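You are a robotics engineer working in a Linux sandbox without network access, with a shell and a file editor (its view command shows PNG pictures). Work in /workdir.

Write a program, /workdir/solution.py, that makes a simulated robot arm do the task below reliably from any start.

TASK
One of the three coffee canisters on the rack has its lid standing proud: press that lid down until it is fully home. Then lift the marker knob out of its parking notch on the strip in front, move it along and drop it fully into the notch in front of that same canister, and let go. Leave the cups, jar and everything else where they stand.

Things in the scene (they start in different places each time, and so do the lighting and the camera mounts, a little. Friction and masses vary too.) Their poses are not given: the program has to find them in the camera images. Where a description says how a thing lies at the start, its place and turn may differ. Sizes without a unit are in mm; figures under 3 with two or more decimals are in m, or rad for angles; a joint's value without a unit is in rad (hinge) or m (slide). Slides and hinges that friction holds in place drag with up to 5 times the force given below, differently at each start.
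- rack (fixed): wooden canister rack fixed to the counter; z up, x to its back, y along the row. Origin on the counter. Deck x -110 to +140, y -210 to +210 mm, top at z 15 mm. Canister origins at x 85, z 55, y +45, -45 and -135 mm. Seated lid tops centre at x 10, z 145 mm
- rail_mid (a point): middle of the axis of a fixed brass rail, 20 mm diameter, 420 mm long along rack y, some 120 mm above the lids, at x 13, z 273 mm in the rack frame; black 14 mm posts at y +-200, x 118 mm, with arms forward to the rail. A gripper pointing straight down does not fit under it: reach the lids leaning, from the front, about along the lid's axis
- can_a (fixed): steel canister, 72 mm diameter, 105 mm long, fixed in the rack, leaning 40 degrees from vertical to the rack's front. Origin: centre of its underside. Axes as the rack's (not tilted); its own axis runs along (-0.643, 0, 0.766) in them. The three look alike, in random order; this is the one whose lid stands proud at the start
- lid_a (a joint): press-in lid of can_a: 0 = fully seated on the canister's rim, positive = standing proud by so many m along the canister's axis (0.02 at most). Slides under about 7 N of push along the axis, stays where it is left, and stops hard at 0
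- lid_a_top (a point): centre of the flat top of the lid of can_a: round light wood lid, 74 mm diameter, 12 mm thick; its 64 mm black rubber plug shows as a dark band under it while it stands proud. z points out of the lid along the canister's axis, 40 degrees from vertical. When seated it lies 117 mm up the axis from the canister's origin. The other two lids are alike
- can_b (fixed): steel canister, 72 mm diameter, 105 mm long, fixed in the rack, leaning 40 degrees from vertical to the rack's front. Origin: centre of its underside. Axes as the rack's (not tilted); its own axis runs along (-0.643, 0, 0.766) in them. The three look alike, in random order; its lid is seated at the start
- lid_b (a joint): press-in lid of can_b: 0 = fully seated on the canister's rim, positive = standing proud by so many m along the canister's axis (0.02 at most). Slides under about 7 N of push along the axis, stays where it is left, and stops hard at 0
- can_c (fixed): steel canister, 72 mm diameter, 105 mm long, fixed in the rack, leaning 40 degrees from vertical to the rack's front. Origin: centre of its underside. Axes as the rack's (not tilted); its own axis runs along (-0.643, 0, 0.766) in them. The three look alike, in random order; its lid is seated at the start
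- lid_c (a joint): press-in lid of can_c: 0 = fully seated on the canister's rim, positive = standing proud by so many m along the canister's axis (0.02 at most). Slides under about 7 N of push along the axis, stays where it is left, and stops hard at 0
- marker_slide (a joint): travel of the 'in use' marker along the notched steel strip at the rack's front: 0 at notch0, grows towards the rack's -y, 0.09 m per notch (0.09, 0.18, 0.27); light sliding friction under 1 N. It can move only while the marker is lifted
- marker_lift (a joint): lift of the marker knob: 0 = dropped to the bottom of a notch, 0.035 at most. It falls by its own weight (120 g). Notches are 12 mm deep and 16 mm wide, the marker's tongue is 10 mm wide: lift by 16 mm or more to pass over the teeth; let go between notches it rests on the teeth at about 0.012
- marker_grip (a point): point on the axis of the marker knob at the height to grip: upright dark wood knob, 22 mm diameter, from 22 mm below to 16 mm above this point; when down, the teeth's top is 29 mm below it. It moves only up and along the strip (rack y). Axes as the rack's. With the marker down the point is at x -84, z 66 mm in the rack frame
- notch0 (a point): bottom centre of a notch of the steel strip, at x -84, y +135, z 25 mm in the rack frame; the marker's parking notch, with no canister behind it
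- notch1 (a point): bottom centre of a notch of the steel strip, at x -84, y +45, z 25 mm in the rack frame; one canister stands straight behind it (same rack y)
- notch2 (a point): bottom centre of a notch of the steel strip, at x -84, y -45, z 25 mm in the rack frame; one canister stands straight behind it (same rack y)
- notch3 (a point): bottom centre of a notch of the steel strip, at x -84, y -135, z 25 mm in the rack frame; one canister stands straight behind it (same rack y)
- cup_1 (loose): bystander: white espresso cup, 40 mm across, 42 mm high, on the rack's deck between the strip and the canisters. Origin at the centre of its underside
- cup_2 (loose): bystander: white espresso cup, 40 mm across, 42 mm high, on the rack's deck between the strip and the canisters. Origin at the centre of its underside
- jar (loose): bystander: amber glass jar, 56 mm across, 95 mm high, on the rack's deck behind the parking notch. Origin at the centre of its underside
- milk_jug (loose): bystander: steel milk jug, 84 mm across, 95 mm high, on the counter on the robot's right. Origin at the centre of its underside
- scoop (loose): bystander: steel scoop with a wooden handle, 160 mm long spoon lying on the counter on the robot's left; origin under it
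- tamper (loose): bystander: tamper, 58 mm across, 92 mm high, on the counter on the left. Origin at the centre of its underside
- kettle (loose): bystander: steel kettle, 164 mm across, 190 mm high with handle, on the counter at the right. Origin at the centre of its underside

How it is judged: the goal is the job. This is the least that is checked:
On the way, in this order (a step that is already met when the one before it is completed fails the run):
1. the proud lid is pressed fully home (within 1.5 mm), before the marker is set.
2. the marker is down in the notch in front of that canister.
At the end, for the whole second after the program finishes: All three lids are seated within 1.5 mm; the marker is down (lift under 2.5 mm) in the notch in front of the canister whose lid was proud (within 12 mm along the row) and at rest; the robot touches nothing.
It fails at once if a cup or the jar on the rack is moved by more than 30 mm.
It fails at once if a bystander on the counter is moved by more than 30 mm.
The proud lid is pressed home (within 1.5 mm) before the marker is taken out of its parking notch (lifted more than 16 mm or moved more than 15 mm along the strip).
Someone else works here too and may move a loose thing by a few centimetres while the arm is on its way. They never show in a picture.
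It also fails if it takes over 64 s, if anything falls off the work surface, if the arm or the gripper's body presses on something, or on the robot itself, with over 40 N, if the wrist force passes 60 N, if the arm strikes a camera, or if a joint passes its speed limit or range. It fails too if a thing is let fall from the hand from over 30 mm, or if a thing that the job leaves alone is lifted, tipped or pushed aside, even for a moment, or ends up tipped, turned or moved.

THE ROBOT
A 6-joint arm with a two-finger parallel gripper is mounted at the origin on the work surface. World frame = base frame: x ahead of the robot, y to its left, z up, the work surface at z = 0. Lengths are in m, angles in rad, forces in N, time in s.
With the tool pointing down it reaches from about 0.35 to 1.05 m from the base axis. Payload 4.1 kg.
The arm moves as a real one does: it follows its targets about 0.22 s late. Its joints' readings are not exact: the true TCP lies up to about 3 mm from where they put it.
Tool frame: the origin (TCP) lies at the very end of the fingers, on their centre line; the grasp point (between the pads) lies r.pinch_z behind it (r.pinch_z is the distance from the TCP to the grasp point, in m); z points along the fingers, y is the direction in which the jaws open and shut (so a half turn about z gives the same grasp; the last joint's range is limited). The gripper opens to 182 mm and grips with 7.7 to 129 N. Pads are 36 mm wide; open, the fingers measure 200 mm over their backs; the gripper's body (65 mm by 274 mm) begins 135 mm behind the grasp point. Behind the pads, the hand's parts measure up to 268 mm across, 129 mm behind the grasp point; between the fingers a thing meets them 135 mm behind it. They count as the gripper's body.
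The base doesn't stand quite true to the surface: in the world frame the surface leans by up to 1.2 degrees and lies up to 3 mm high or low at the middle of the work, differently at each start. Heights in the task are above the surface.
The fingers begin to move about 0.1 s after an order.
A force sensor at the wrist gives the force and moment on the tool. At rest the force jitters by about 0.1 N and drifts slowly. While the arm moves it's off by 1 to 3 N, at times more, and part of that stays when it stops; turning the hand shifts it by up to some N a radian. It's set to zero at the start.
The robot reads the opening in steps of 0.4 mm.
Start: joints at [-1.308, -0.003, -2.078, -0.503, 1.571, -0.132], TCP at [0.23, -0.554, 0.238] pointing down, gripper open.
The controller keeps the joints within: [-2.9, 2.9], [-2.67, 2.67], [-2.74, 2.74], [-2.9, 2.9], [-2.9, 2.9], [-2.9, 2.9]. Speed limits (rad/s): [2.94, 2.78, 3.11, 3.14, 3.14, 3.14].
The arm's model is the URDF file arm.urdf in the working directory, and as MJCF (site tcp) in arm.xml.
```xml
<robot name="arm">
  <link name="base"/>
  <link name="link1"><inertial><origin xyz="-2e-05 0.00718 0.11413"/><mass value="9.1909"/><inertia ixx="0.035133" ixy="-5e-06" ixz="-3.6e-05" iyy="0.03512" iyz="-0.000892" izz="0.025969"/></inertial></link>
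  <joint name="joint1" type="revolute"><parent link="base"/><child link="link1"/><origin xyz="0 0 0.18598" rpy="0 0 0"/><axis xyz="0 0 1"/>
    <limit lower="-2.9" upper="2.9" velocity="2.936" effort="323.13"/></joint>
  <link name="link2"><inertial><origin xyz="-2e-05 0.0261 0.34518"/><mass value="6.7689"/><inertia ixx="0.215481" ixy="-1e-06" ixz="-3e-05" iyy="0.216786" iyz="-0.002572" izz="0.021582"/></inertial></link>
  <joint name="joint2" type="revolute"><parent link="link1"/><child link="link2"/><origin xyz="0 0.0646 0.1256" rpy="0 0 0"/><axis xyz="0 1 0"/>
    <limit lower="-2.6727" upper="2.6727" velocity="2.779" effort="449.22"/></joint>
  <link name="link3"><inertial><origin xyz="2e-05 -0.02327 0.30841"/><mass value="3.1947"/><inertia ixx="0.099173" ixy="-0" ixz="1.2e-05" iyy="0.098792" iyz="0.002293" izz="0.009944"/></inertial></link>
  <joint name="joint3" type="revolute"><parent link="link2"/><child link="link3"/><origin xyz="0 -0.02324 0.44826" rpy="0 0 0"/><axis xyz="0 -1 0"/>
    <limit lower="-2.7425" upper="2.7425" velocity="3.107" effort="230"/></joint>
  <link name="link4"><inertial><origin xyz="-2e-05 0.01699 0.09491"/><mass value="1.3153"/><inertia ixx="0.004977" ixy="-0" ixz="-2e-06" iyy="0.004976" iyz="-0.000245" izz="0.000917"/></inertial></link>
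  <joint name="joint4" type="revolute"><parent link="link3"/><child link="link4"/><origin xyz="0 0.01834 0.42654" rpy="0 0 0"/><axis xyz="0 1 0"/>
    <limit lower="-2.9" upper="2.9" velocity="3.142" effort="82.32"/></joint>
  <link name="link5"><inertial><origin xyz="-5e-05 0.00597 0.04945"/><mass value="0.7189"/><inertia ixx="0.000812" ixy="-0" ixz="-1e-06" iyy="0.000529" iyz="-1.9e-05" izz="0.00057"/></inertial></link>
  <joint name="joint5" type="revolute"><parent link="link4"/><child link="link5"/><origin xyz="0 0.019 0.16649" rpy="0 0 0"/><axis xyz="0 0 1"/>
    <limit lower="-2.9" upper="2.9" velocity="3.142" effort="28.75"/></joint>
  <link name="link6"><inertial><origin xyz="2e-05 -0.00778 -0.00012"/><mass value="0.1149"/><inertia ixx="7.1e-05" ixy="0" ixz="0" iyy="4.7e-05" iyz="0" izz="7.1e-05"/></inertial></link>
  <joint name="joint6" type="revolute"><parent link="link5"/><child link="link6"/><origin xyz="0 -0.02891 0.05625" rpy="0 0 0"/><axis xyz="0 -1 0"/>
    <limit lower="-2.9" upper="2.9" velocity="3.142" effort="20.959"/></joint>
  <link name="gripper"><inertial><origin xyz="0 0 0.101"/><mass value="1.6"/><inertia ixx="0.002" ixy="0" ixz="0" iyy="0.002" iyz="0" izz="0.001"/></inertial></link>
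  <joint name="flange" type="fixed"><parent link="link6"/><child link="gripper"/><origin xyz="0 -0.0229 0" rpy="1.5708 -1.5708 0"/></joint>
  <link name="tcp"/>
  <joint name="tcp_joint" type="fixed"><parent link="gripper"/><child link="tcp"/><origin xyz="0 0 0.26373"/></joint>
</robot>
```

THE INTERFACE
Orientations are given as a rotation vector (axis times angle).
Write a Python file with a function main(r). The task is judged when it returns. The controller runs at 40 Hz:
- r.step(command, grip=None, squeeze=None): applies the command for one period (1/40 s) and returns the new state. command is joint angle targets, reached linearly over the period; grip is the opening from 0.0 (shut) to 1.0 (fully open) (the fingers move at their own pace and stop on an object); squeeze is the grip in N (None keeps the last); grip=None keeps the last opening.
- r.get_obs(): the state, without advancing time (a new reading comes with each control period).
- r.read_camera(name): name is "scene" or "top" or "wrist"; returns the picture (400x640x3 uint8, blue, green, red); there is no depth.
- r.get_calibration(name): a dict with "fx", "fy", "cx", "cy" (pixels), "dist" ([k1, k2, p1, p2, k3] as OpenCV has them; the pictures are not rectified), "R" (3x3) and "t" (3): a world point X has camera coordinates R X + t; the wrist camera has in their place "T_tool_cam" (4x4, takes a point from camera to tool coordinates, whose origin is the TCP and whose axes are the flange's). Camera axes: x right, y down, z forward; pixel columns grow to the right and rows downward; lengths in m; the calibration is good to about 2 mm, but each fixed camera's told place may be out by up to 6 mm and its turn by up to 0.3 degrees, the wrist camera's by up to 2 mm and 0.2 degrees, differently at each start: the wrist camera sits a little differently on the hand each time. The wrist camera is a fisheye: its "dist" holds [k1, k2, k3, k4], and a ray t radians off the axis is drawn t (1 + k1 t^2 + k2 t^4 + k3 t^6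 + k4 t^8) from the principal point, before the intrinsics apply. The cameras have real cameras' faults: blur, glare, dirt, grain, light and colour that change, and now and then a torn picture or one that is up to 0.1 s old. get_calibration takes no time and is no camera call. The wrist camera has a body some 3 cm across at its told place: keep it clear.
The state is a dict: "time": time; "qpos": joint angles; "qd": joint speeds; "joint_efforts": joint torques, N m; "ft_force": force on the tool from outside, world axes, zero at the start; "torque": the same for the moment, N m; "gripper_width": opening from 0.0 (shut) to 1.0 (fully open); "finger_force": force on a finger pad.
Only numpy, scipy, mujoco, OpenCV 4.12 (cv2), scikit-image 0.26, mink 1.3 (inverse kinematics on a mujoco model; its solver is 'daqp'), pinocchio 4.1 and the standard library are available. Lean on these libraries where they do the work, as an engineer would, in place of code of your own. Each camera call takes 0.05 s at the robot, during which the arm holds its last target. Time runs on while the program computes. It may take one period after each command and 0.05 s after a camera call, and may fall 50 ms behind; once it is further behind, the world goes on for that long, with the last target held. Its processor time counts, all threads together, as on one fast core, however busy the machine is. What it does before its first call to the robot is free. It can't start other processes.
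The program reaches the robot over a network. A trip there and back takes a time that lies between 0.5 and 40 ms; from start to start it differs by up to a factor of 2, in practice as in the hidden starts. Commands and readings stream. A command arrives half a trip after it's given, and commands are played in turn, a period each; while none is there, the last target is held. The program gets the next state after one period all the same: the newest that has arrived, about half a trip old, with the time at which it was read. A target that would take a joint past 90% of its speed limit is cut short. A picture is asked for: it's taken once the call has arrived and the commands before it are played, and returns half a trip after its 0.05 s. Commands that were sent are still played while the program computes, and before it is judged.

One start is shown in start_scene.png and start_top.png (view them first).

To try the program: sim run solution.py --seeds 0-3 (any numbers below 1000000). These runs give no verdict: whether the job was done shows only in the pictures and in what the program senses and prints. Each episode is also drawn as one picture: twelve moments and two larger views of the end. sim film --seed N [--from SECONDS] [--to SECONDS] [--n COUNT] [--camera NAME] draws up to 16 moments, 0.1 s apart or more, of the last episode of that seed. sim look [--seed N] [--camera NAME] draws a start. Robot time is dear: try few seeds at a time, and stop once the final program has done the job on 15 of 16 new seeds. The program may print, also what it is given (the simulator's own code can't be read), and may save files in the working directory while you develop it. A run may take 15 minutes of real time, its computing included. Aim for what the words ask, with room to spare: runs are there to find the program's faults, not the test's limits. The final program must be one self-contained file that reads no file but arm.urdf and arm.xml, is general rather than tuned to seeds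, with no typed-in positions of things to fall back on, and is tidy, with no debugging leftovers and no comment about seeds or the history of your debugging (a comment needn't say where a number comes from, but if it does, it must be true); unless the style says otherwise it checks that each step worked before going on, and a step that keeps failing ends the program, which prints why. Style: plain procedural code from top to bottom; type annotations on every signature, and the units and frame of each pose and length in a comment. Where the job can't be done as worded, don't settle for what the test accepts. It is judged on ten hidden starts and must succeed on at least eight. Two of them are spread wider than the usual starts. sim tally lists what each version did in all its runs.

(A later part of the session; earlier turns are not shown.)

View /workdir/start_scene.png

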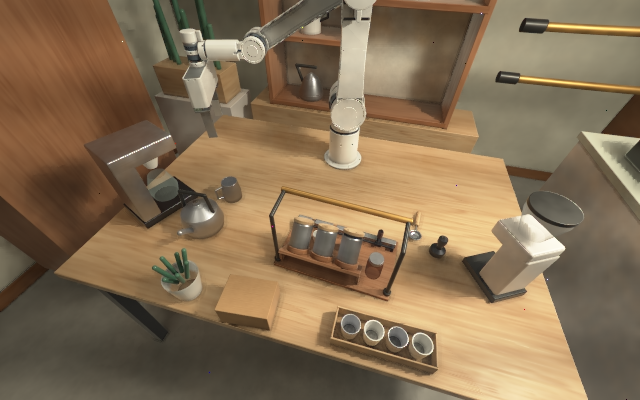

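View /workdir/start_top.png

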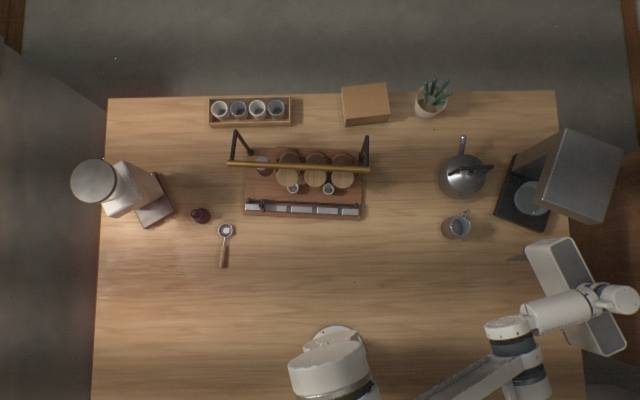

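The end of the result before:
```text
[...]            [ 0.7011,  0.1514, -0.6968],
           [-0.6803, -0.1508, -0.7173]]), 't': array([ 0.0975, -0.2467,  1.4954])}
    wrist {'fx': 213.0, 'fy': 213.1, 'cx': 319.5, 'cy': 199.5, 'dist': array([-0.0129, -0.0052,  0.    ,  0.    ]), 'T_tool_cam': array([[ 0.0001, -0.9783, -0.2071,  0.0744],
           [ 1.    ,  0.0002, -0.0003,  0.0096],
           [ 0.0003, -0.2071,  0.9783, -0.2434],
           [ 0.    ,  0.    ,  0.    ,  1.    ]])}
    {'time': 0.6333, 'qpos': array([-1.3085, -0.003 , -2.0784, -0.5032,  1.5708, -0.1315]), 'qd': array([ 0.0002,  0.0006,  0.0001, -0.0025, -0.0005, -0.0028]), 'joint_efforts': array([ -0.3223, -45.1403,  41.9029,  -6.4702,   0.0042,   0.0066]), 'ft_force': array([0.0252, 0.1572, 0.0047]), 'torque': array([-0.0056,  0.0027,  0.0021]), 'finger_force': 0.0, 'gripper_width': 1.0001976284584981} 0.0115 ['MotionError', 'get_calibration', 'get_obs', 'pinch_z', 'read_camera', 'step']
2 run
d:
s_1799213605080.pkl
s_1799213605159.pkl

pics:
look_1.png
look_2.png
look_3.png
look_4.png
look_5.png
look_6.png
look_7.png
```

```bash
cd /workdir; cat > t0.py <<'E'
import cv2,numpy as np,pickle,glob,time
from scipy.spatial.transform import Rotation as Rot
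def ortho(img,cal,z,xs,ys):
    X,Y=np.meshgrid(xs,ys,indexing='ij');P=np.stack([X,Y,np.full_like(X,z)],-1).reshape(-1,3)
    K=np.array([[cal['fx'],0,cal['cx']],[0,cal['fy'],cal['cy']],[0,0,1]])
    uv=cv2.projectPoints(P,cv2.Rodrigues(cal['R'])[0],cal['t'],K,cal['dist'])[0].reshape(len(xs),len(ys),2).astype('f4')
    return cv2.remap(img,uv,None,cv2.INTER_CUBIC)
o=[]
for f in sorted(glob.glob('d/s_*')):
    D=pickle.load(open(f,'rb'));im,cal=D['top']
    im=np.median(im,0).astype('u1')
    o.append(np.hstack([ortho(im,cal,z,np.arange(.9,.3,-.001),np.arange(.45,-.35,-.001)) for z in (.015,.273)]))
cv2.imwrite('m.png',np.vstack(o))
import mujoco
m=mujoco.MjModel.from_xml_path('arm.xml');d=mujoco.MjData(m);d.qpos[:]=[-1.308, -0.003, -2.078, -0.503, 1.571, -0.132];mujoco.mj_kinematics(m,d);print(d.site_xpos,d.site_xmat.reshape(3,3).round(2),d.xpos)
E
python3 t0.py
```

View /workdir/m.png

```text
[[ 0.23049517 -0.55360452  0.23796422]] [[ 0.38 -0.92 -0.  ]
 [-0.92 -0.38  0.  ]
 [-0.   -0.   -1.  ]] [[ 0.          0.          0.        ]
 [ 0.          0.          0.18598   ]
 [ 0.06238211  0.01678191  0.31158   ]
 [ 0.03959065  0.01204319  0.75983798]
 [ 0.15431943 -0.34383163  0.55377209]
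 [ 0.21591816 -0.49966961  0.55357169]
 [ 0.23052753 -0.55395322  0.524594  ]
 [ 0.23052487 -0.55392539  0.50169402]]
```

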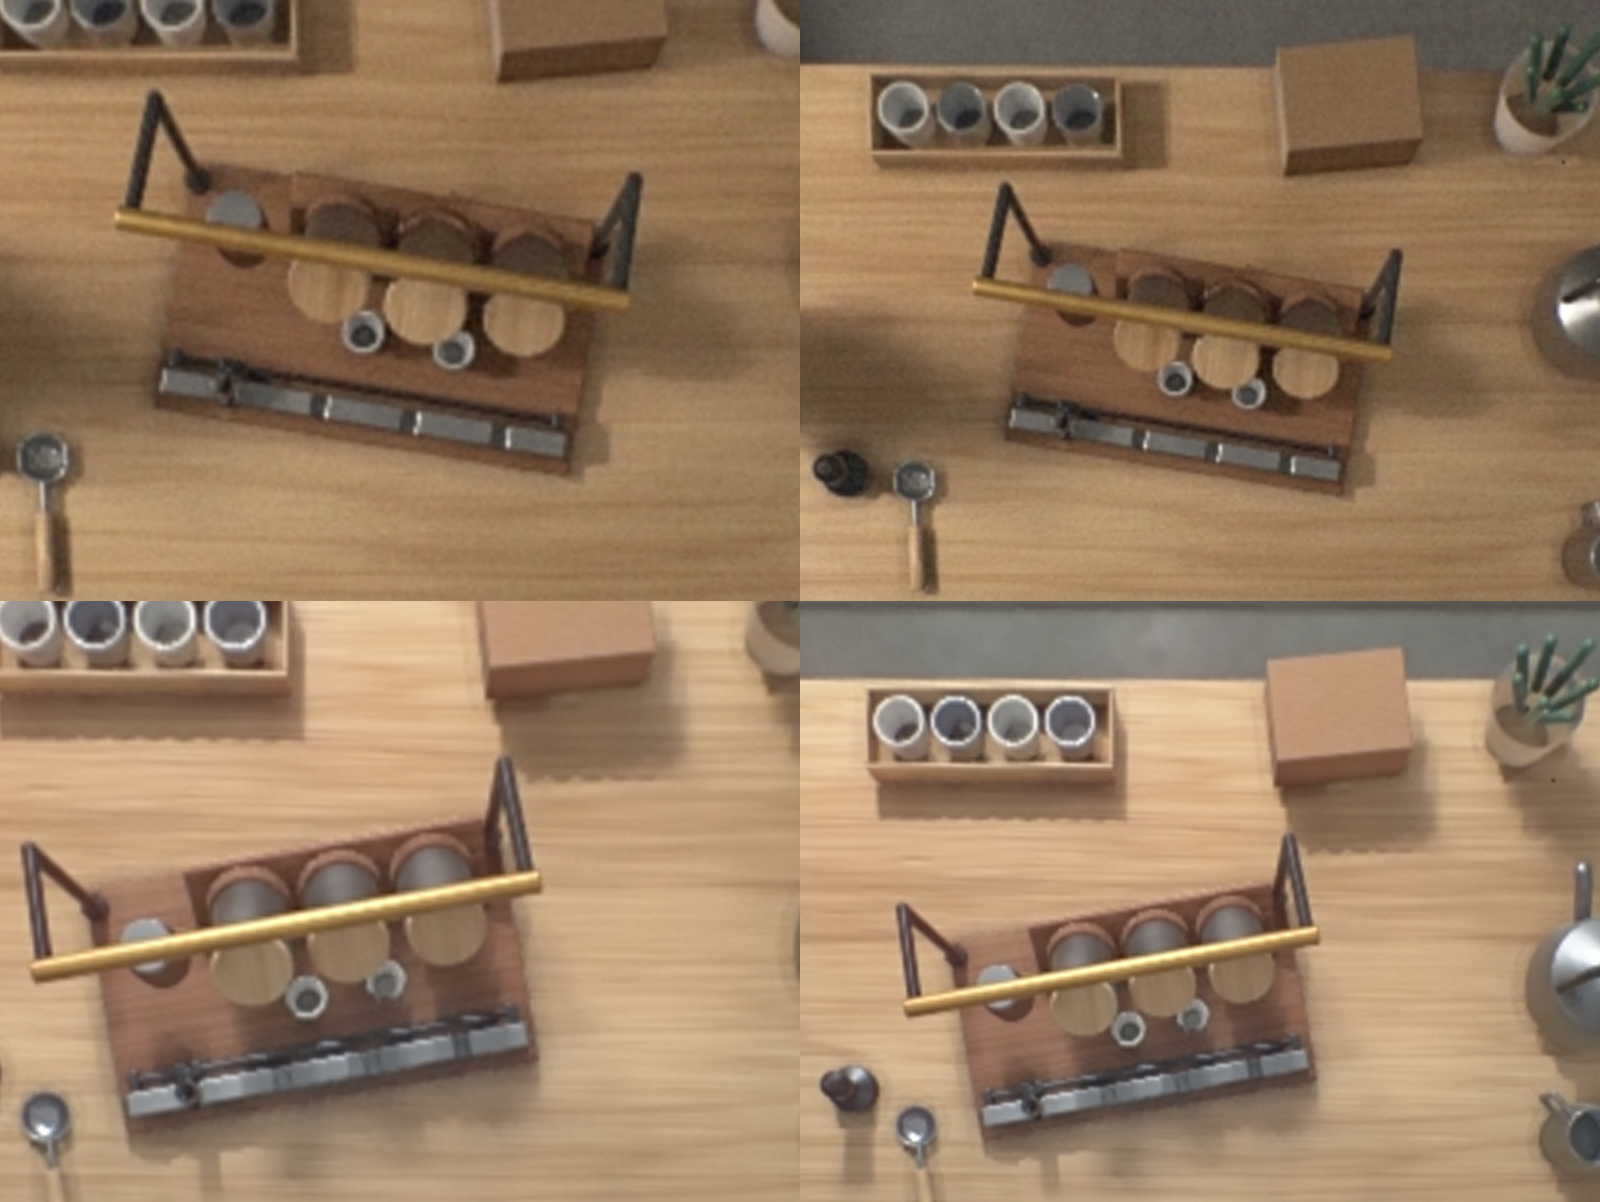

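```bash
cd /workdir; cat > base.py <<'E'
from typing import Any, Callable
import cv2, mink, mujoco
import numpy as np
from scipy.spatial.transform import Rotation, Slerp
cv2.setNumThreads(1)
Array=np.ndarray
DT=1/40
MODEL=mujoco.MjModel.from_xml_path('arm.xml')
ARM=mink.Configuration(MODEL)
TASK=mink.FrameTask('tcp','site',1.0,1.0)
def pose(R,p):
    T=np.eye(4);T[:3,:3]=R;T[:3,3]=p;return T
def fk(q):
    ARM.update(q);return ARM.get_transform_frame_to_world('tcp','site').as_matrix()
def ik(T,q):
    ARM.update(q);TASK.set_target(mink.SE3.from_matrix(T))
    for _ in range(100):
        e=np.linalg.norm(TASK.compute_error(ARM))
        if e<2e-5: return ARM.q
        ARM.integrate_inplace(mink.solve_ik(ARM,[TASK],1.0,'daqp',damping=1e-6+.5*e*e,limits=[]),1.0)
    raise RuntimeError('ik')
def log_colour(img):
    return np.log(img.astype(np.float32)+8)
def find_rack(img,cal):
    cell=.004
    xs=np.arange(.2,1.05,cell);ys=np.arange(-.65,.65,cell)
    X,Y=np.meshgrid(xs,ys,indexing='ij')
    K=np.array([[cal['fx'],0,cal['cx']],[0,cal['fy'],cal['cy']],[0,0,1]])
    L=log_colour(img)
    def plan(z,w):
        P=np.stack([X,Y,np.full_like(X,z)],-1).reshape(-1,3)@cal['R'].T+cal['t']
        uv=cv2.projectPoints(P,np.zeros(3),np.zeros(3),K,cal['dist'])[0].reshape(*X.shape,2).astype('f4')
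        return cv2.remap(L@np.float32(w),uv,None,cv2.INTER_LINEAR,borderMode=cv2.BORDER_REPLICATE)
    # z, bgr weights, x0,x1,half y, margin
    parts=[(.273,(-1,1,0),.003,.023,.21,.012),(.037,(1,0,-1),-.095,-.073,.19,.012),(.015,(0,-2,1),-.11,.14,.21,.016)]
    maps=[plan(p[0],p[1]) for p in parts]
    g=np.arange(-72,73)*cell;U,V=np.meshgrid(g,g,indexing='ij')
    best=(-1,)
    for yaw in np.radians(np.arange(-40,40.1,2)):
        x=U*np.cos(yaw)+V*np.sin(yaw);y=-U*np.sin(yaw)+V*np.cos(yaw)
        S=[]
        for m,(_,_,x0,x1,hy,mg) in zip(maps,parts):
            d=np.maximum(np.maximum(x0-x,x-x1),abs(y)-hy)
            a=((d<0)&(d>-mg)).astype('f4');b=((d>=0)&(d<mg)).astype('f4')
            S.append(np.maximum(cv2.filter2D(m,-1,a/a.sum()-b/b.sum()),0))
        s=np.cbrt(S[0]*S[1]*S[2])
        i,j=np.unravel_index(s.argmax(),s.shape)
        if s[i,j]>best[0]: best=(s[i,j],xs[i],ys[j],yaw,[k[i,j] for k in S],s)
    return best
def tool(rack,p,lean):
    c,s=np.cos(lean),np.sin(lean)
    return rack@pose(np.array([[c,0,s],[0,-1,0],[s,0,-c]]),p)
def ease(n):
    s=np.arange(1,n+1)/n;return s**3*(10-15*s+6*s*s)
def move_joints(r,q0,q1,T,grip=None):
    for s in ease(int(T/DT)): r.step(q0+s*(q1-q0),grip)
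    return q1
def hold(r,q,T,grip=None,squeeze=None):
    return [r.step(q,grip,squeeze) for _ in range(int(round(T/DT)))]
def move_line(r,q,T1,T,grip=None):
    T0=fk(q);sl=Slerp([0,1],Rotation.from_matrix([T0[:3,:3],T1[:3,:3]]))
    for s in ease(int(T/DT)):
        q=ik(pose(sl(min(s,1)).as_matrix(),T0[:3,3]+s*(T1[:3,3]-T0[:3,3])),q);r.step(q,grip)
    return q
E
cat > t1.py <<'E'
from base import *
import pickle,glob,time
for f in sorted(glob.glob('d/s_*')):
    D=pickle.load(open(f,'rb'));im,cal=D['top']
    t=time.time();b=find_rack(np.median(im,0),cal);print(b[:5],time.time()-t)
for f in ['start_top.png']+[f'pics/look_{i}.png' for i in range(1,7)]:
    b=find_rack(cv2.imread(f),cal);print(np.round(b[:4],3),np.round(b[4],2))
q0=np.array([-1.308, -0.003, -2.078, -0.503, 1.571, -0.132])
for x,y,yaw in [(.57,0,0),(.5,.15,-.3),(.5,-.2,.3),(.68,.15,.3),(.48,0,0)]:
  rack=pose(Rotation.from_euler('z',yaw).as_matrix(),[x,y,0]);q=q0.copy();q[0]=0
  print(x,y,yaw)
  for p,l in [((-.17,0,.2),.25),((-.08,0,.25),.7),((.01,.045,.145),.7),((.01,-.135,.145),.7),((-.084,.135,.06),.45),((-.084,-.135,.06),.45)]:
    q=ik(tool(rack,p,l),q);print('  ',q.round(2))
E
python3 t1.py
```

```text
(np.float32(0.24685186), np.float64(0.5680000000000003), np.float64(0.07400000000000062), np.float64(-0.17453292519943295), [np.float32(0.15510999), np.float32(0.29384208), np.float32(0.33003157)]) 0.5596415996551514
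(np.float32(0.20949388), np.float64(0.5120000000000002), np.float64(0.13800000000000068), np.float64(0.17453292519943295), [np.float32(0.12519298), np.float32(0.17114085), np.float32(0.4291215)]) 0.5308396816253662
[ 0.245  0.6    0.094 -0.07 ] [0.17 0.28 0.3 ]
[0.211 0.512 0.138 0.175] [0.13 0.17 0.43]
[ 0.245  0.564  0.082 -0.209] [0.16 0.3  0.31]
[ 0.265  0.564 -0.134  0.   ] [0.21 0.24 0.37]
[ 0.238  0.584 -0.05  -0.209] [0.18 0.29 0.26]
[ 0.196  0.6    0.154 -0.105] [0.17 0.13 0.34]
[ 0.222  0.5   -0.07  -0.07 ] [0.2  0.25 0.22]
0.57 0 0
   [-0.25 -0.65 -2.75 -0.77  1.63 -0.24]
   [-0.28 -0.05 -2.89 -1.96  1.75 -0.21]
   [-0.09  0.67 -2.65 -2.45  1.63 -0.07]
   [-0.54  0.6  -2.64 -2.3   1.91 -0.43]
   [ 0.16  0.69 -2.74 -2.3   1.5   0.14]
   [-0.58  0.63 -2.76 -2.2   1.81 -0.53]
0.5 0.15 -0.3
   [ 0.47 -0.59 -2.7  -0.72  1.4   0.76]
   [ 0.55 -0.21 -2.82 -1.54  1.06  0.72]
   [ 0.46  0.54 -2.64 -2.15  1.11  0.63]
   [-0.    0.88 -2.87 -2.86  1.38  0.23]
   [ 0.64  0.49 -2.55 -1.74  1.21  0.89]
   [ 0.03  1.26 -2.97 -3.09  1.43  0.3 ]
0.5 -0.2 0.3
   [-1.01 -0.52 -2.6  -0.58  1.81 -1.31]
   [-1.11 -0.5  -2.68 -0.74  2.26 -1.36]
   [-0.83  0.32 -2.8  -1.89  2.19 -1.02]
   [-0.98  0.35 -2.44 -1.45  2.24 -1.19]
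   [-0.78  0.74 -3.02 -2.41  1.97 -1.04]
   [-1.03  0.38 -2.48 -1.4   2.01 -1.3 ]
0.68 0.15 0.3
   [-0.   -0.17 -2.52 -1.02  1.65 -0.3 ]
   [-0.03  0.19 -2.6  -1.89  1.78 -0.26]
   [ 0.12  0.65 -2.37 -2.14  1.69 -0.14]
   [-0.21  0.63 -2.31 -2.    1.89 -0.41]
   [ 0.3   0.63 -2.49 -2.    1.57 -0.  ]
   [-0.24  0.59 -2.44 -1.85  1.8  -0.5 ]
0.48 0 0
   [-0.35 -1.25 -2.82 -0.24  1.65 -0.34]
   [-0.41 -0.92 -3.05 -1.22  1.83 -0.32]
   [-0.12  0.87 -2.85 -2.85  1.65 -0.09]
   [-0.69  0.68 -2.85 -2.54  1.99 -0.56]
   [ 0.21  0.99 -2.91 -2.78  1.48  0.19]
   [-0.75  0.89 -2.96 -2.61  1.87 -0.7 ]
```

```bash
cd /workdir; python3 - <<'E'
s=open('base.py').read()
s=s.replace("np.array([[c,0,s],[0,-1,0],[s,0,-c]])","np.array([[-c,0,s],[0,1,0],[-s,0,-c]])")
open('base.py','w').write(s)
E
cat > t1.py <<'E'
from base import *
np.set_printoptions(precision=2,suppress=True)
q0=np.array([-1.308, -0.003, -2.078, -0.503, 1.571, -0.132])
qs=np.array([0,0,-1.6,2.2,-1.57,0]);print(fk(qs))
T=fk(q0);T[2,3]=.45;q1=ik(T,q0);print(q1)
for x,y,yaw in [(.57,0,0),(.45,.2,-.4),(.45,-.2,.4),(.68,.2,.4),(.44,0,0)]:
  rack=pose(Rotation.from_euler('z',yaw).as_matrix(),[x,y,0]);q=qs.copy()
  print(x,y,yaw)
  for k,(p,l) in enumerate([((-.07,0,.32),.6),((-.08,0,.2),1.15),((.01,.045,.145),.7),((.01,-.135,.145),.7),((-.084,.135,.06),.45),((-.084,-.135,.06),.45)]):
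    q=ik(tool(rack,p,l),q);print('  ',q.round(2),ARM.data.xpos[4],ARM.data.xpos[6])
    if k==0:qv=q
  print(np.array([fk(q1+s*(qv-q1))[:3,3] for s in np.linspace(0,1,11)]).T)
E
python3 t1.py
```

```text
[[-0.61  0.    0.79  0.54]
 [ 0.    1.   -0.    0.08]
 [-0.79 -0.   -0.61  0.38]
 [ 0.    0.    0.    1.  ]]
[-1.31 -0.12 -1.67  0.02  1.57 -0.13]
0.57 0 0
   [-0.25  0.17 -1.52  2.44 -1.71 -0.21] [ 0.5  -0.06  0.7 ] [ 0.34 -0.    0.56]
   [-0.4  -0.18 -2.3   1.47 -1.93 -0.17] [ 0.28 -0.06  0.53] [ 0.23 -0.    0.32]
   [-0.09  0.38 -1.68  1.96 -1.63 -0.07] [0.54 0.01 0.53] [0.4  0.04 0.36]
   [-0.54  0.45 -1.6   2.03 -1.91 -0.43] [ 0.52 -0.24  0.52] [ 0.4  -0.14  0.36]
   [ 0.16  0.53 -1.69  2.05 -1.5   0.14] [0.55 0.15 0.44] [0.36 0.13 0.32]
   [-0.58  0.56 -1.68  2.09 -1.81 -0.53] [ 0.51 -0.26  0.43] [ 0.36 -0.13  0.32]
[[ 0.23  0.17  0.11  0.09  0.12  0.21  0.32  0.44  0.52  0.54  0.5 ]
 [-0.55 -0.5  -0.47 -0.48 -0.51 -0.53 -0.53 -0.46 -0.34 -0.18  0.  ]
 [ 0.45  0.42  0.43  0.47  0.51  0.53  0.51  0.46  0.4   0.34  0.32]]
0.45 0.2 -0.4
   [ 0.72  0.36 -1.42  2.64 -1.04  1.04] [0.39 0.42 0.64] [0.24 0.29 0.56]
   [ 1.04  0.6  -1.72  2.11 -0.44  1.25] [0.24 0.52 0.39] [0.14 0.33 0.32]
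   [ 0.65  0.6  -1.48  2.23 -0.98  0.92] [0.46 0.43 0.47] [0.31 0.31 0.36]
   [ 0.3   0.21 -1.97  1.96 -1.14  0.57] [0.4  0.19 0.51] [0.24 0.14 0.36]
   [ 0.79  0.89 -1.19  2.45 -1.16  1.15] [0.47 0.55 0.38] [0.31 0.41 0.32]
   [ 0.38  0.37 -2.03  1.99 -1.26  0.73] [0.4  0.22 0.42] [0.21 0.16 0.32]
[[ 0.23  0.23  0.22  0.22  0.26  0.34  0.44  0.52  0.55  0.5   0.39]
 [-0.55 -0.47 -0.41 -0.38 -0.36 -0.34 -0.28 -0.17 -0.03  0.11  0.23]
 [ 0.45  0.4   0.4   0.43  0.46  0.49  0.48  0.46  0.41  0.35  0.32]]
0.45 -0.2 0.4
   [-1.14  0.41 -1.48  2.8  -2.17 -1.54] [ 0.3  -0.51  0.58] [ 0.24 -0.29  0.56]
   [-1.48  0.9  -1.79  2.61 -2.63 -2.23] [ 0.11 -0.53  0.2 ] [ 0.14 -0.33  0.32]
   [-0.97  0.54 -1.73  2.28 -2.25 -1.31] [ 0.36 -0.43  0.42] [ 0.27 -0.23  0.36]
   [-1.04  0.88 -1.14  2.58 -2.26 -1.4 ] [ 0.42 -0.6   0.41] [ 0.34 -0.39  0.36]
   [-1.01  0.49 -2.02  2.12 -2.01 -1.4 ] [ 0.3  -0.36  0.36] [ 0.21 -0.16  0.32]
   [-1.1   0.94 -1.19  2.55 -2.02 -1.49] [ 0.38 -0.62  0.35] [ 0.31 -0.41  0.32]
[[ 0.23  0.11  0.01 -0.05 -0.06 -0.01  0.07  0.16  0.24  0.32  0.39]
 [-0.55 -0.51 -0.48 -0.5  -0.56 -0.62 -0.65 -0.61 -0.5  -0.36 -0.23]
 [ 0.45  0.41  0.42  0.46  0.49  0.47  0.4   0.31  0.25  0.24  0.32]]
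0.68 0.2 0.4
   [ 0.05  0.51 -1.07  2.56 -1.76 -0.29] [0.64 0.09 0.7 ] [0.47 0.11 0.56]
   [-0.06  0.17 -1.96  1.48 -1.99 -0.2 ] [0.44 0.03 0.53] [0.37 0.07 0.32]
   [ 0.18  0.66 -1.24  2.12 -1.71 -0.17] [0.66 0.18 0.53] [0.5  0.17 0.36]
   [-0.14  0.79 -1.05  2.25 -1.91 -0.43] [ 0.73 -0.04  0.52] [0.57 0.01 0.36]
   [ 0.35  0.74 -1.32  2.2  -1.59 -0.05] [0.62 0.29 0.44] [0.44 0.24 0.32]
   [-0.17  0.86 -1.13  2.33 -1.81 -0.52] [ 0.73 -0.06  0.43] [ 0.54 -0.01  0.32]
[[ 0.23  0.19  0.15  0.16  0.23  0.35  0.5   0.63  0.71  0.7   0.62]
 [-0.55 -0.51 -0.49 -0.51 -0.54 -0.54 -0.5  -0.39 -0.22 -0.02  0.17]
 [ 0.45  0.42  0.44  0.49  0.53  0.55  0.53  0.47  0.4   0.34  0.32]]
0.44 0 0
   [-0.42 -0.13 -1.84  2.45 -1.8  -0.36] [ 0.36 -0.09  0.7 ] [0.21 0.   0.56]
Traceback (most recent call last):
  File "/workdir/t1.py", line 10, in <module>
    q=ik(tool(rack,p,l),q);print('  ',q.round(2),ARM.data.xpos[4],ARM.data.xpos[6])
  File "/workdir/base.py", line 21, in ik
    raise RuntimeError('ik')
RuntimeError: ik
```

```bash
cd /workdir; cat > e1_main.py <<'E'
import pickle,time
def main(r):
    np.set_printoptions(precision=3,suppress=True,linewidth=150)
    q=r.get_obs()['qpos'].copy()
    D=dict(top=([r.read_camera('top') for _ in range(3)],r.get_calibration('top')),cal=r.get_calibration('wrist'),views=[])
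    b=find_rack(np.median(D['top'][0],0),D['top'][1]);print(b[:5])
    rack=pose(Rotation.from_euler('z',b[3]).as_matrix(),[b[1],b[2],0]);D['rack']=rack
    T=fk(q);T[2,3]=.46;q=move_line(r,q,T,1.3,0.)
    qs=ik(tool(np.eye(4),(.42,0,.38),.8),np.array([0,0,-1.6,2.2,-1.57,0]));print(qs)
    q=move_joints(r,q,qs,3.5)
    for p,l,T in [((-.05,-.18,.24),.8,2),((-.05,-.045,.24),.8,1.3),((-.05,.12,.24),.8,1.3),((-.11,.135,.13),.5,1.5),((-.11,-.045,.13),.5,1.5)]:
        q=move_line(r,q,tool(rack,p,l),T);o=hold(r,q,.7)
        print(o[-1]['time'],q,(o[-1]['qpos']-q)*1000,o[-1]['ft_force'])
        D['views'].append(([r.read_camera('wrist') for _ in range(3)],r.get_obs()['qpos']))
    pickle.dump(D,open('d/e_%d_%d.pkl'%(b[1]*1000,b[2]*1000),'wb'))
E
cat base.py e1_main.py > e1.py; sim run e1.py --seeds 1; ls d pics
```

```text
seed 1: ran (19.12 s, 0.6 s of it while the program computed)
  peaks (forces smoothed over 0.04 s; joint_speed as a share of its limit): {'wrist_N': 1.72, 'joint_speed': 0.58}
  printed:
    (np.float32(0.20949388), np.float64(0.5120000000000002), np.float64(0.13800000000000068), np.float64(0.17453292519943295), [np.float32(0.12519298), np.float32(0.17114085), np.float32(0.4291215)])
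    [-0.419 -0.196 -1.764  2.39  -1.867 -0.301]
    8.3083 [-0.591  0.131 -1.833  2.11  -2.091 -0.59 ] [ 0.047 -0.18  -0.243  0.013 -0.01  -0.008] [-4.411  1.146 -1.984]
    10.525 [-0.135 -0.007 -1.922  2.022 -1.791 -0.22 ] [-0.474  0.101  0.146 -0.003 -0.205 -0.13 ] [-4.561  1.035 -2.29 ]
    12.7417 [ 0.497  0.109 -1.8    2.029 -1.342  0.228] [-0.548 -0.364 -0.456 -0.43  -0.013 -0.041] [-4.71   0.948 -1.801]
    15.1667 [ 0.527  0.34  -1.788  2.11  -1.405  0.312] [-0.01  -0.218  0.007 -0.006  0.014  0.002] [-4.663  1.011 -1.261]
    17.5917 [-0.117  0.222 -1.942  2.066 -1.709 -0.258] [ 0.471 -0.141  0.102  1.302 -0.003  0.141] [-4.267  1.319 -1.36 ]
seed 1 drawn, picture: /workdir/pics/film_3_1.png
1 run
d:
e_512_138.pkl
s_1799213605080.pkl
s_1799213605159.pkl

pics:
film_3_1.png
look_1.png
look_2.png
look_3.png
look_4.png
look_5.png
look_6.png
look_7.png
```

```bash
cd /workdir; python3 -c "
import cv2,numpy as np,pickle
D=pickle.load(open('d/e_512_138.pkl','rb'))
im=[v[0][1] for v in D['views']];im.append(im[0]*0)
cv2.imwrite('m.png',cv2.resize(np.vstack([np.hstack(im[0:2]),np.hstack(im[2:4]),np.hstack(im[4:6])]),None,fx=1.5,fy=1.5,interpolation=cv2.INTER_CUBIC))"
```

View /workdir/m.png

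View /workdir/pics/film_3_1.png

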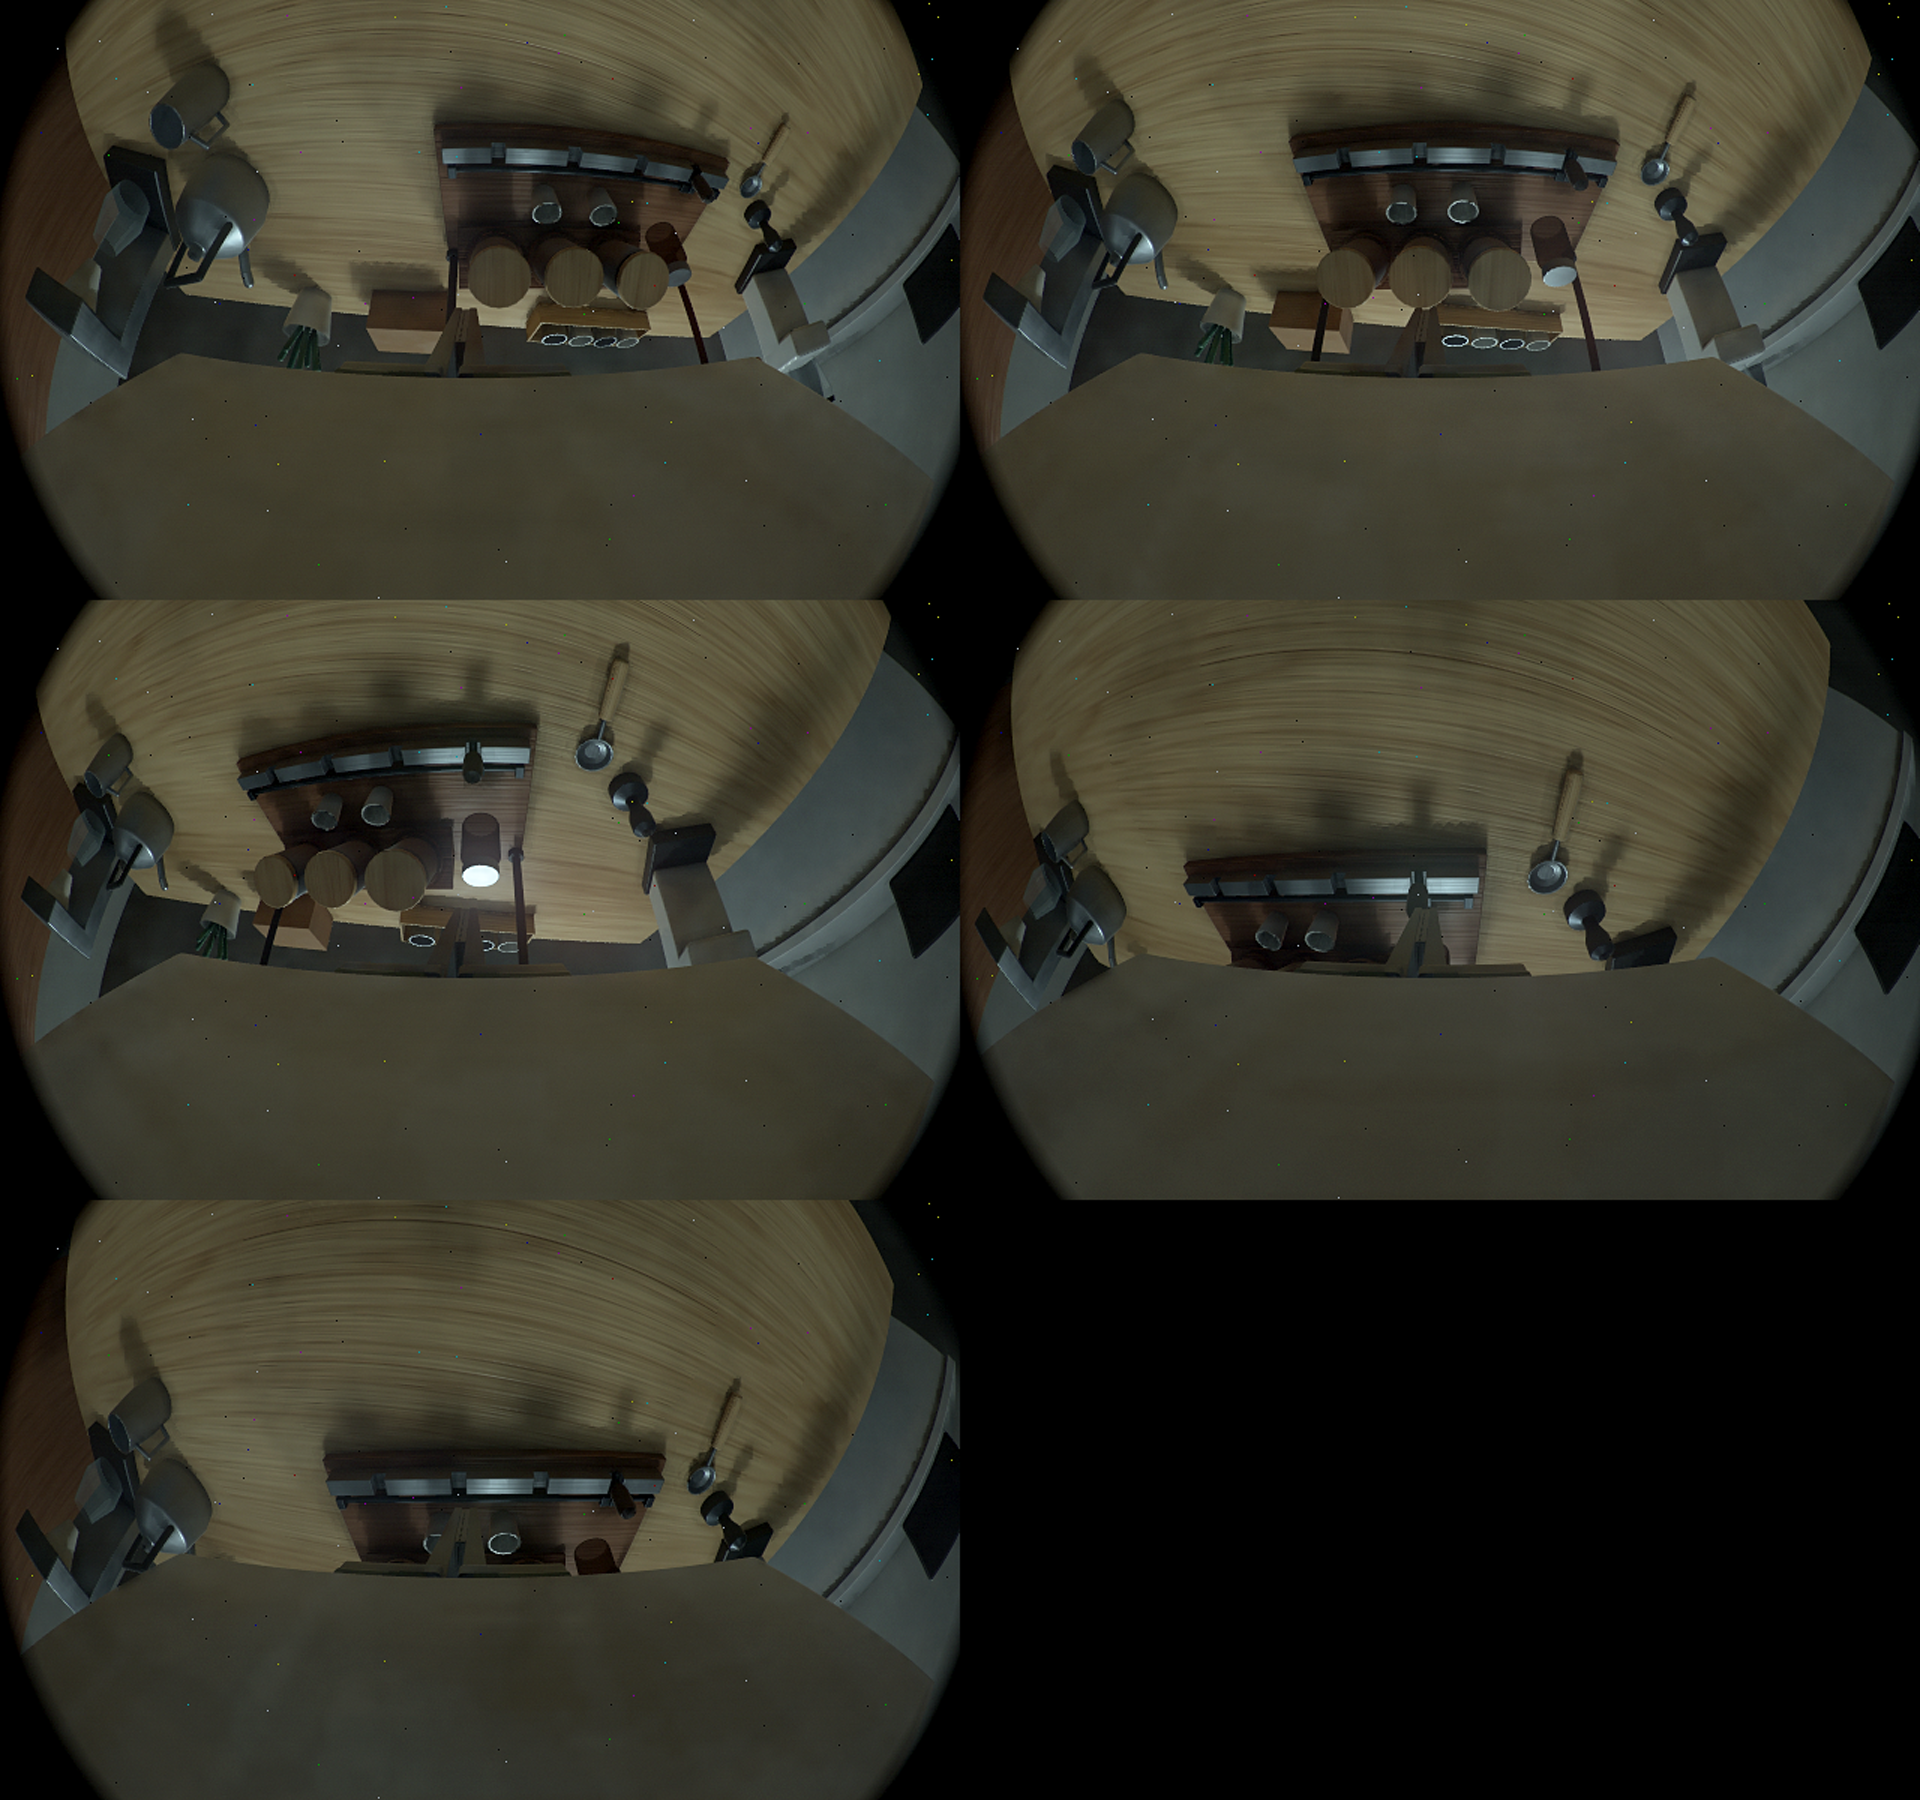

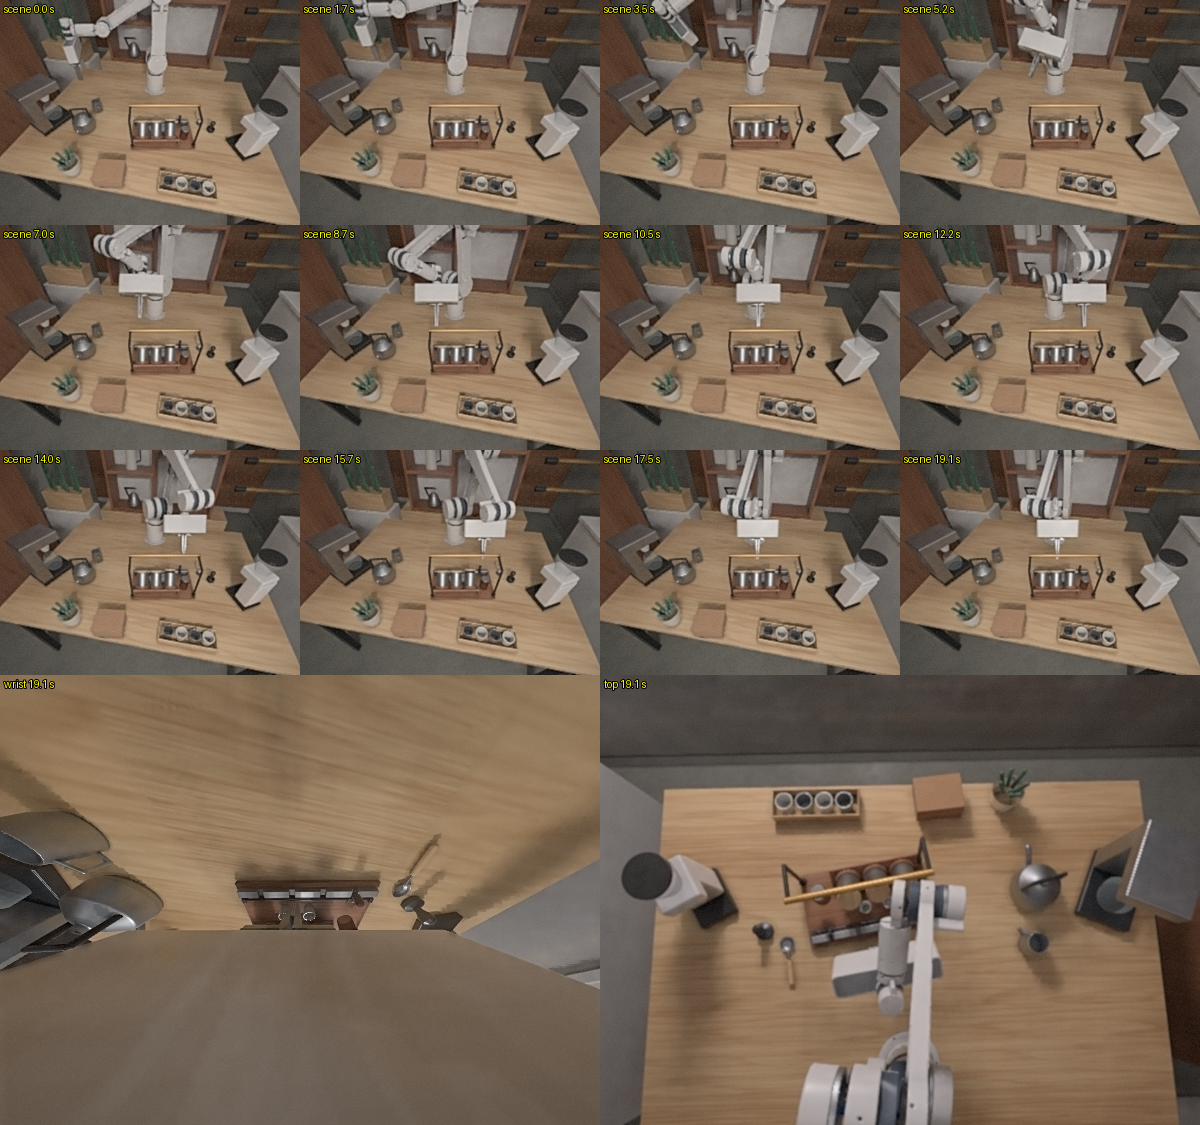

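```bash
cd /workdir; cat > t2.py <<'E'
from base import *
import pickle,sys
D=pickle.load(open('d/e_512_138.pkl','rb'));cal=D['cal']
K=np.array([[cal['fx'],0,cal['cx']],[0,cal['fy'],cal['cy']],[0,0,1]])
o=[]
for ims,q in D['views'][:3]+D['views'][4:]:
    im=np.median(ims,0)
    T=np.linalg.inv(fk(q)@cal['T_tool_cam'])@D['rack']
    pr=lambda P:cv2.fisheye.projectPoints((np.array(P)@T[:3,:3].T+T[:3,3])[None],np.zeros(3),np.zeros(3),K,cal['dist'])[0][0]
    c=pr([(0,0,.05)])[0].astype(int);x0,y0=c[0]-125,c[1]-80
    z=cv2.resize(((im[y0:y0+160,x0:x0+250]/160).clip(0,1)**.7*255).astype('u1'),None,fx=4,fy=4,interpolation=cv2.INTER_CUBIC)
    a=np.linspace(0,6.28,16)[:,None]
    P=[np.array([.01,y,.145])+.037*(np.cos(a)*[0,1,0]+np.sin(a)*[.766,0,.643]) for y in(.045,-.045,-.135)]
    P+=[[(-.11,.21,.015),(-.11,-.21,.015),(.14,.21,.015),(-.084,.135,.082)],[(-.084,y+d,.037) for y in (.135,.045,-.045,-.135) for d in(-.008,.008)]]
    for u in pr(np.vstack(P)): cv2.circle(z,tuple(((u-(x0,y0)+.5)*4).astype(int)),1,(0,255,0),-1)
    o.append(z[::-1,::-1])
cv2.imwrite('m.png',np.vstack([np.hstack(o[:2]),np.hstack(o[2:])]))
E
python3 t2.py
```

View /workdir/m.png

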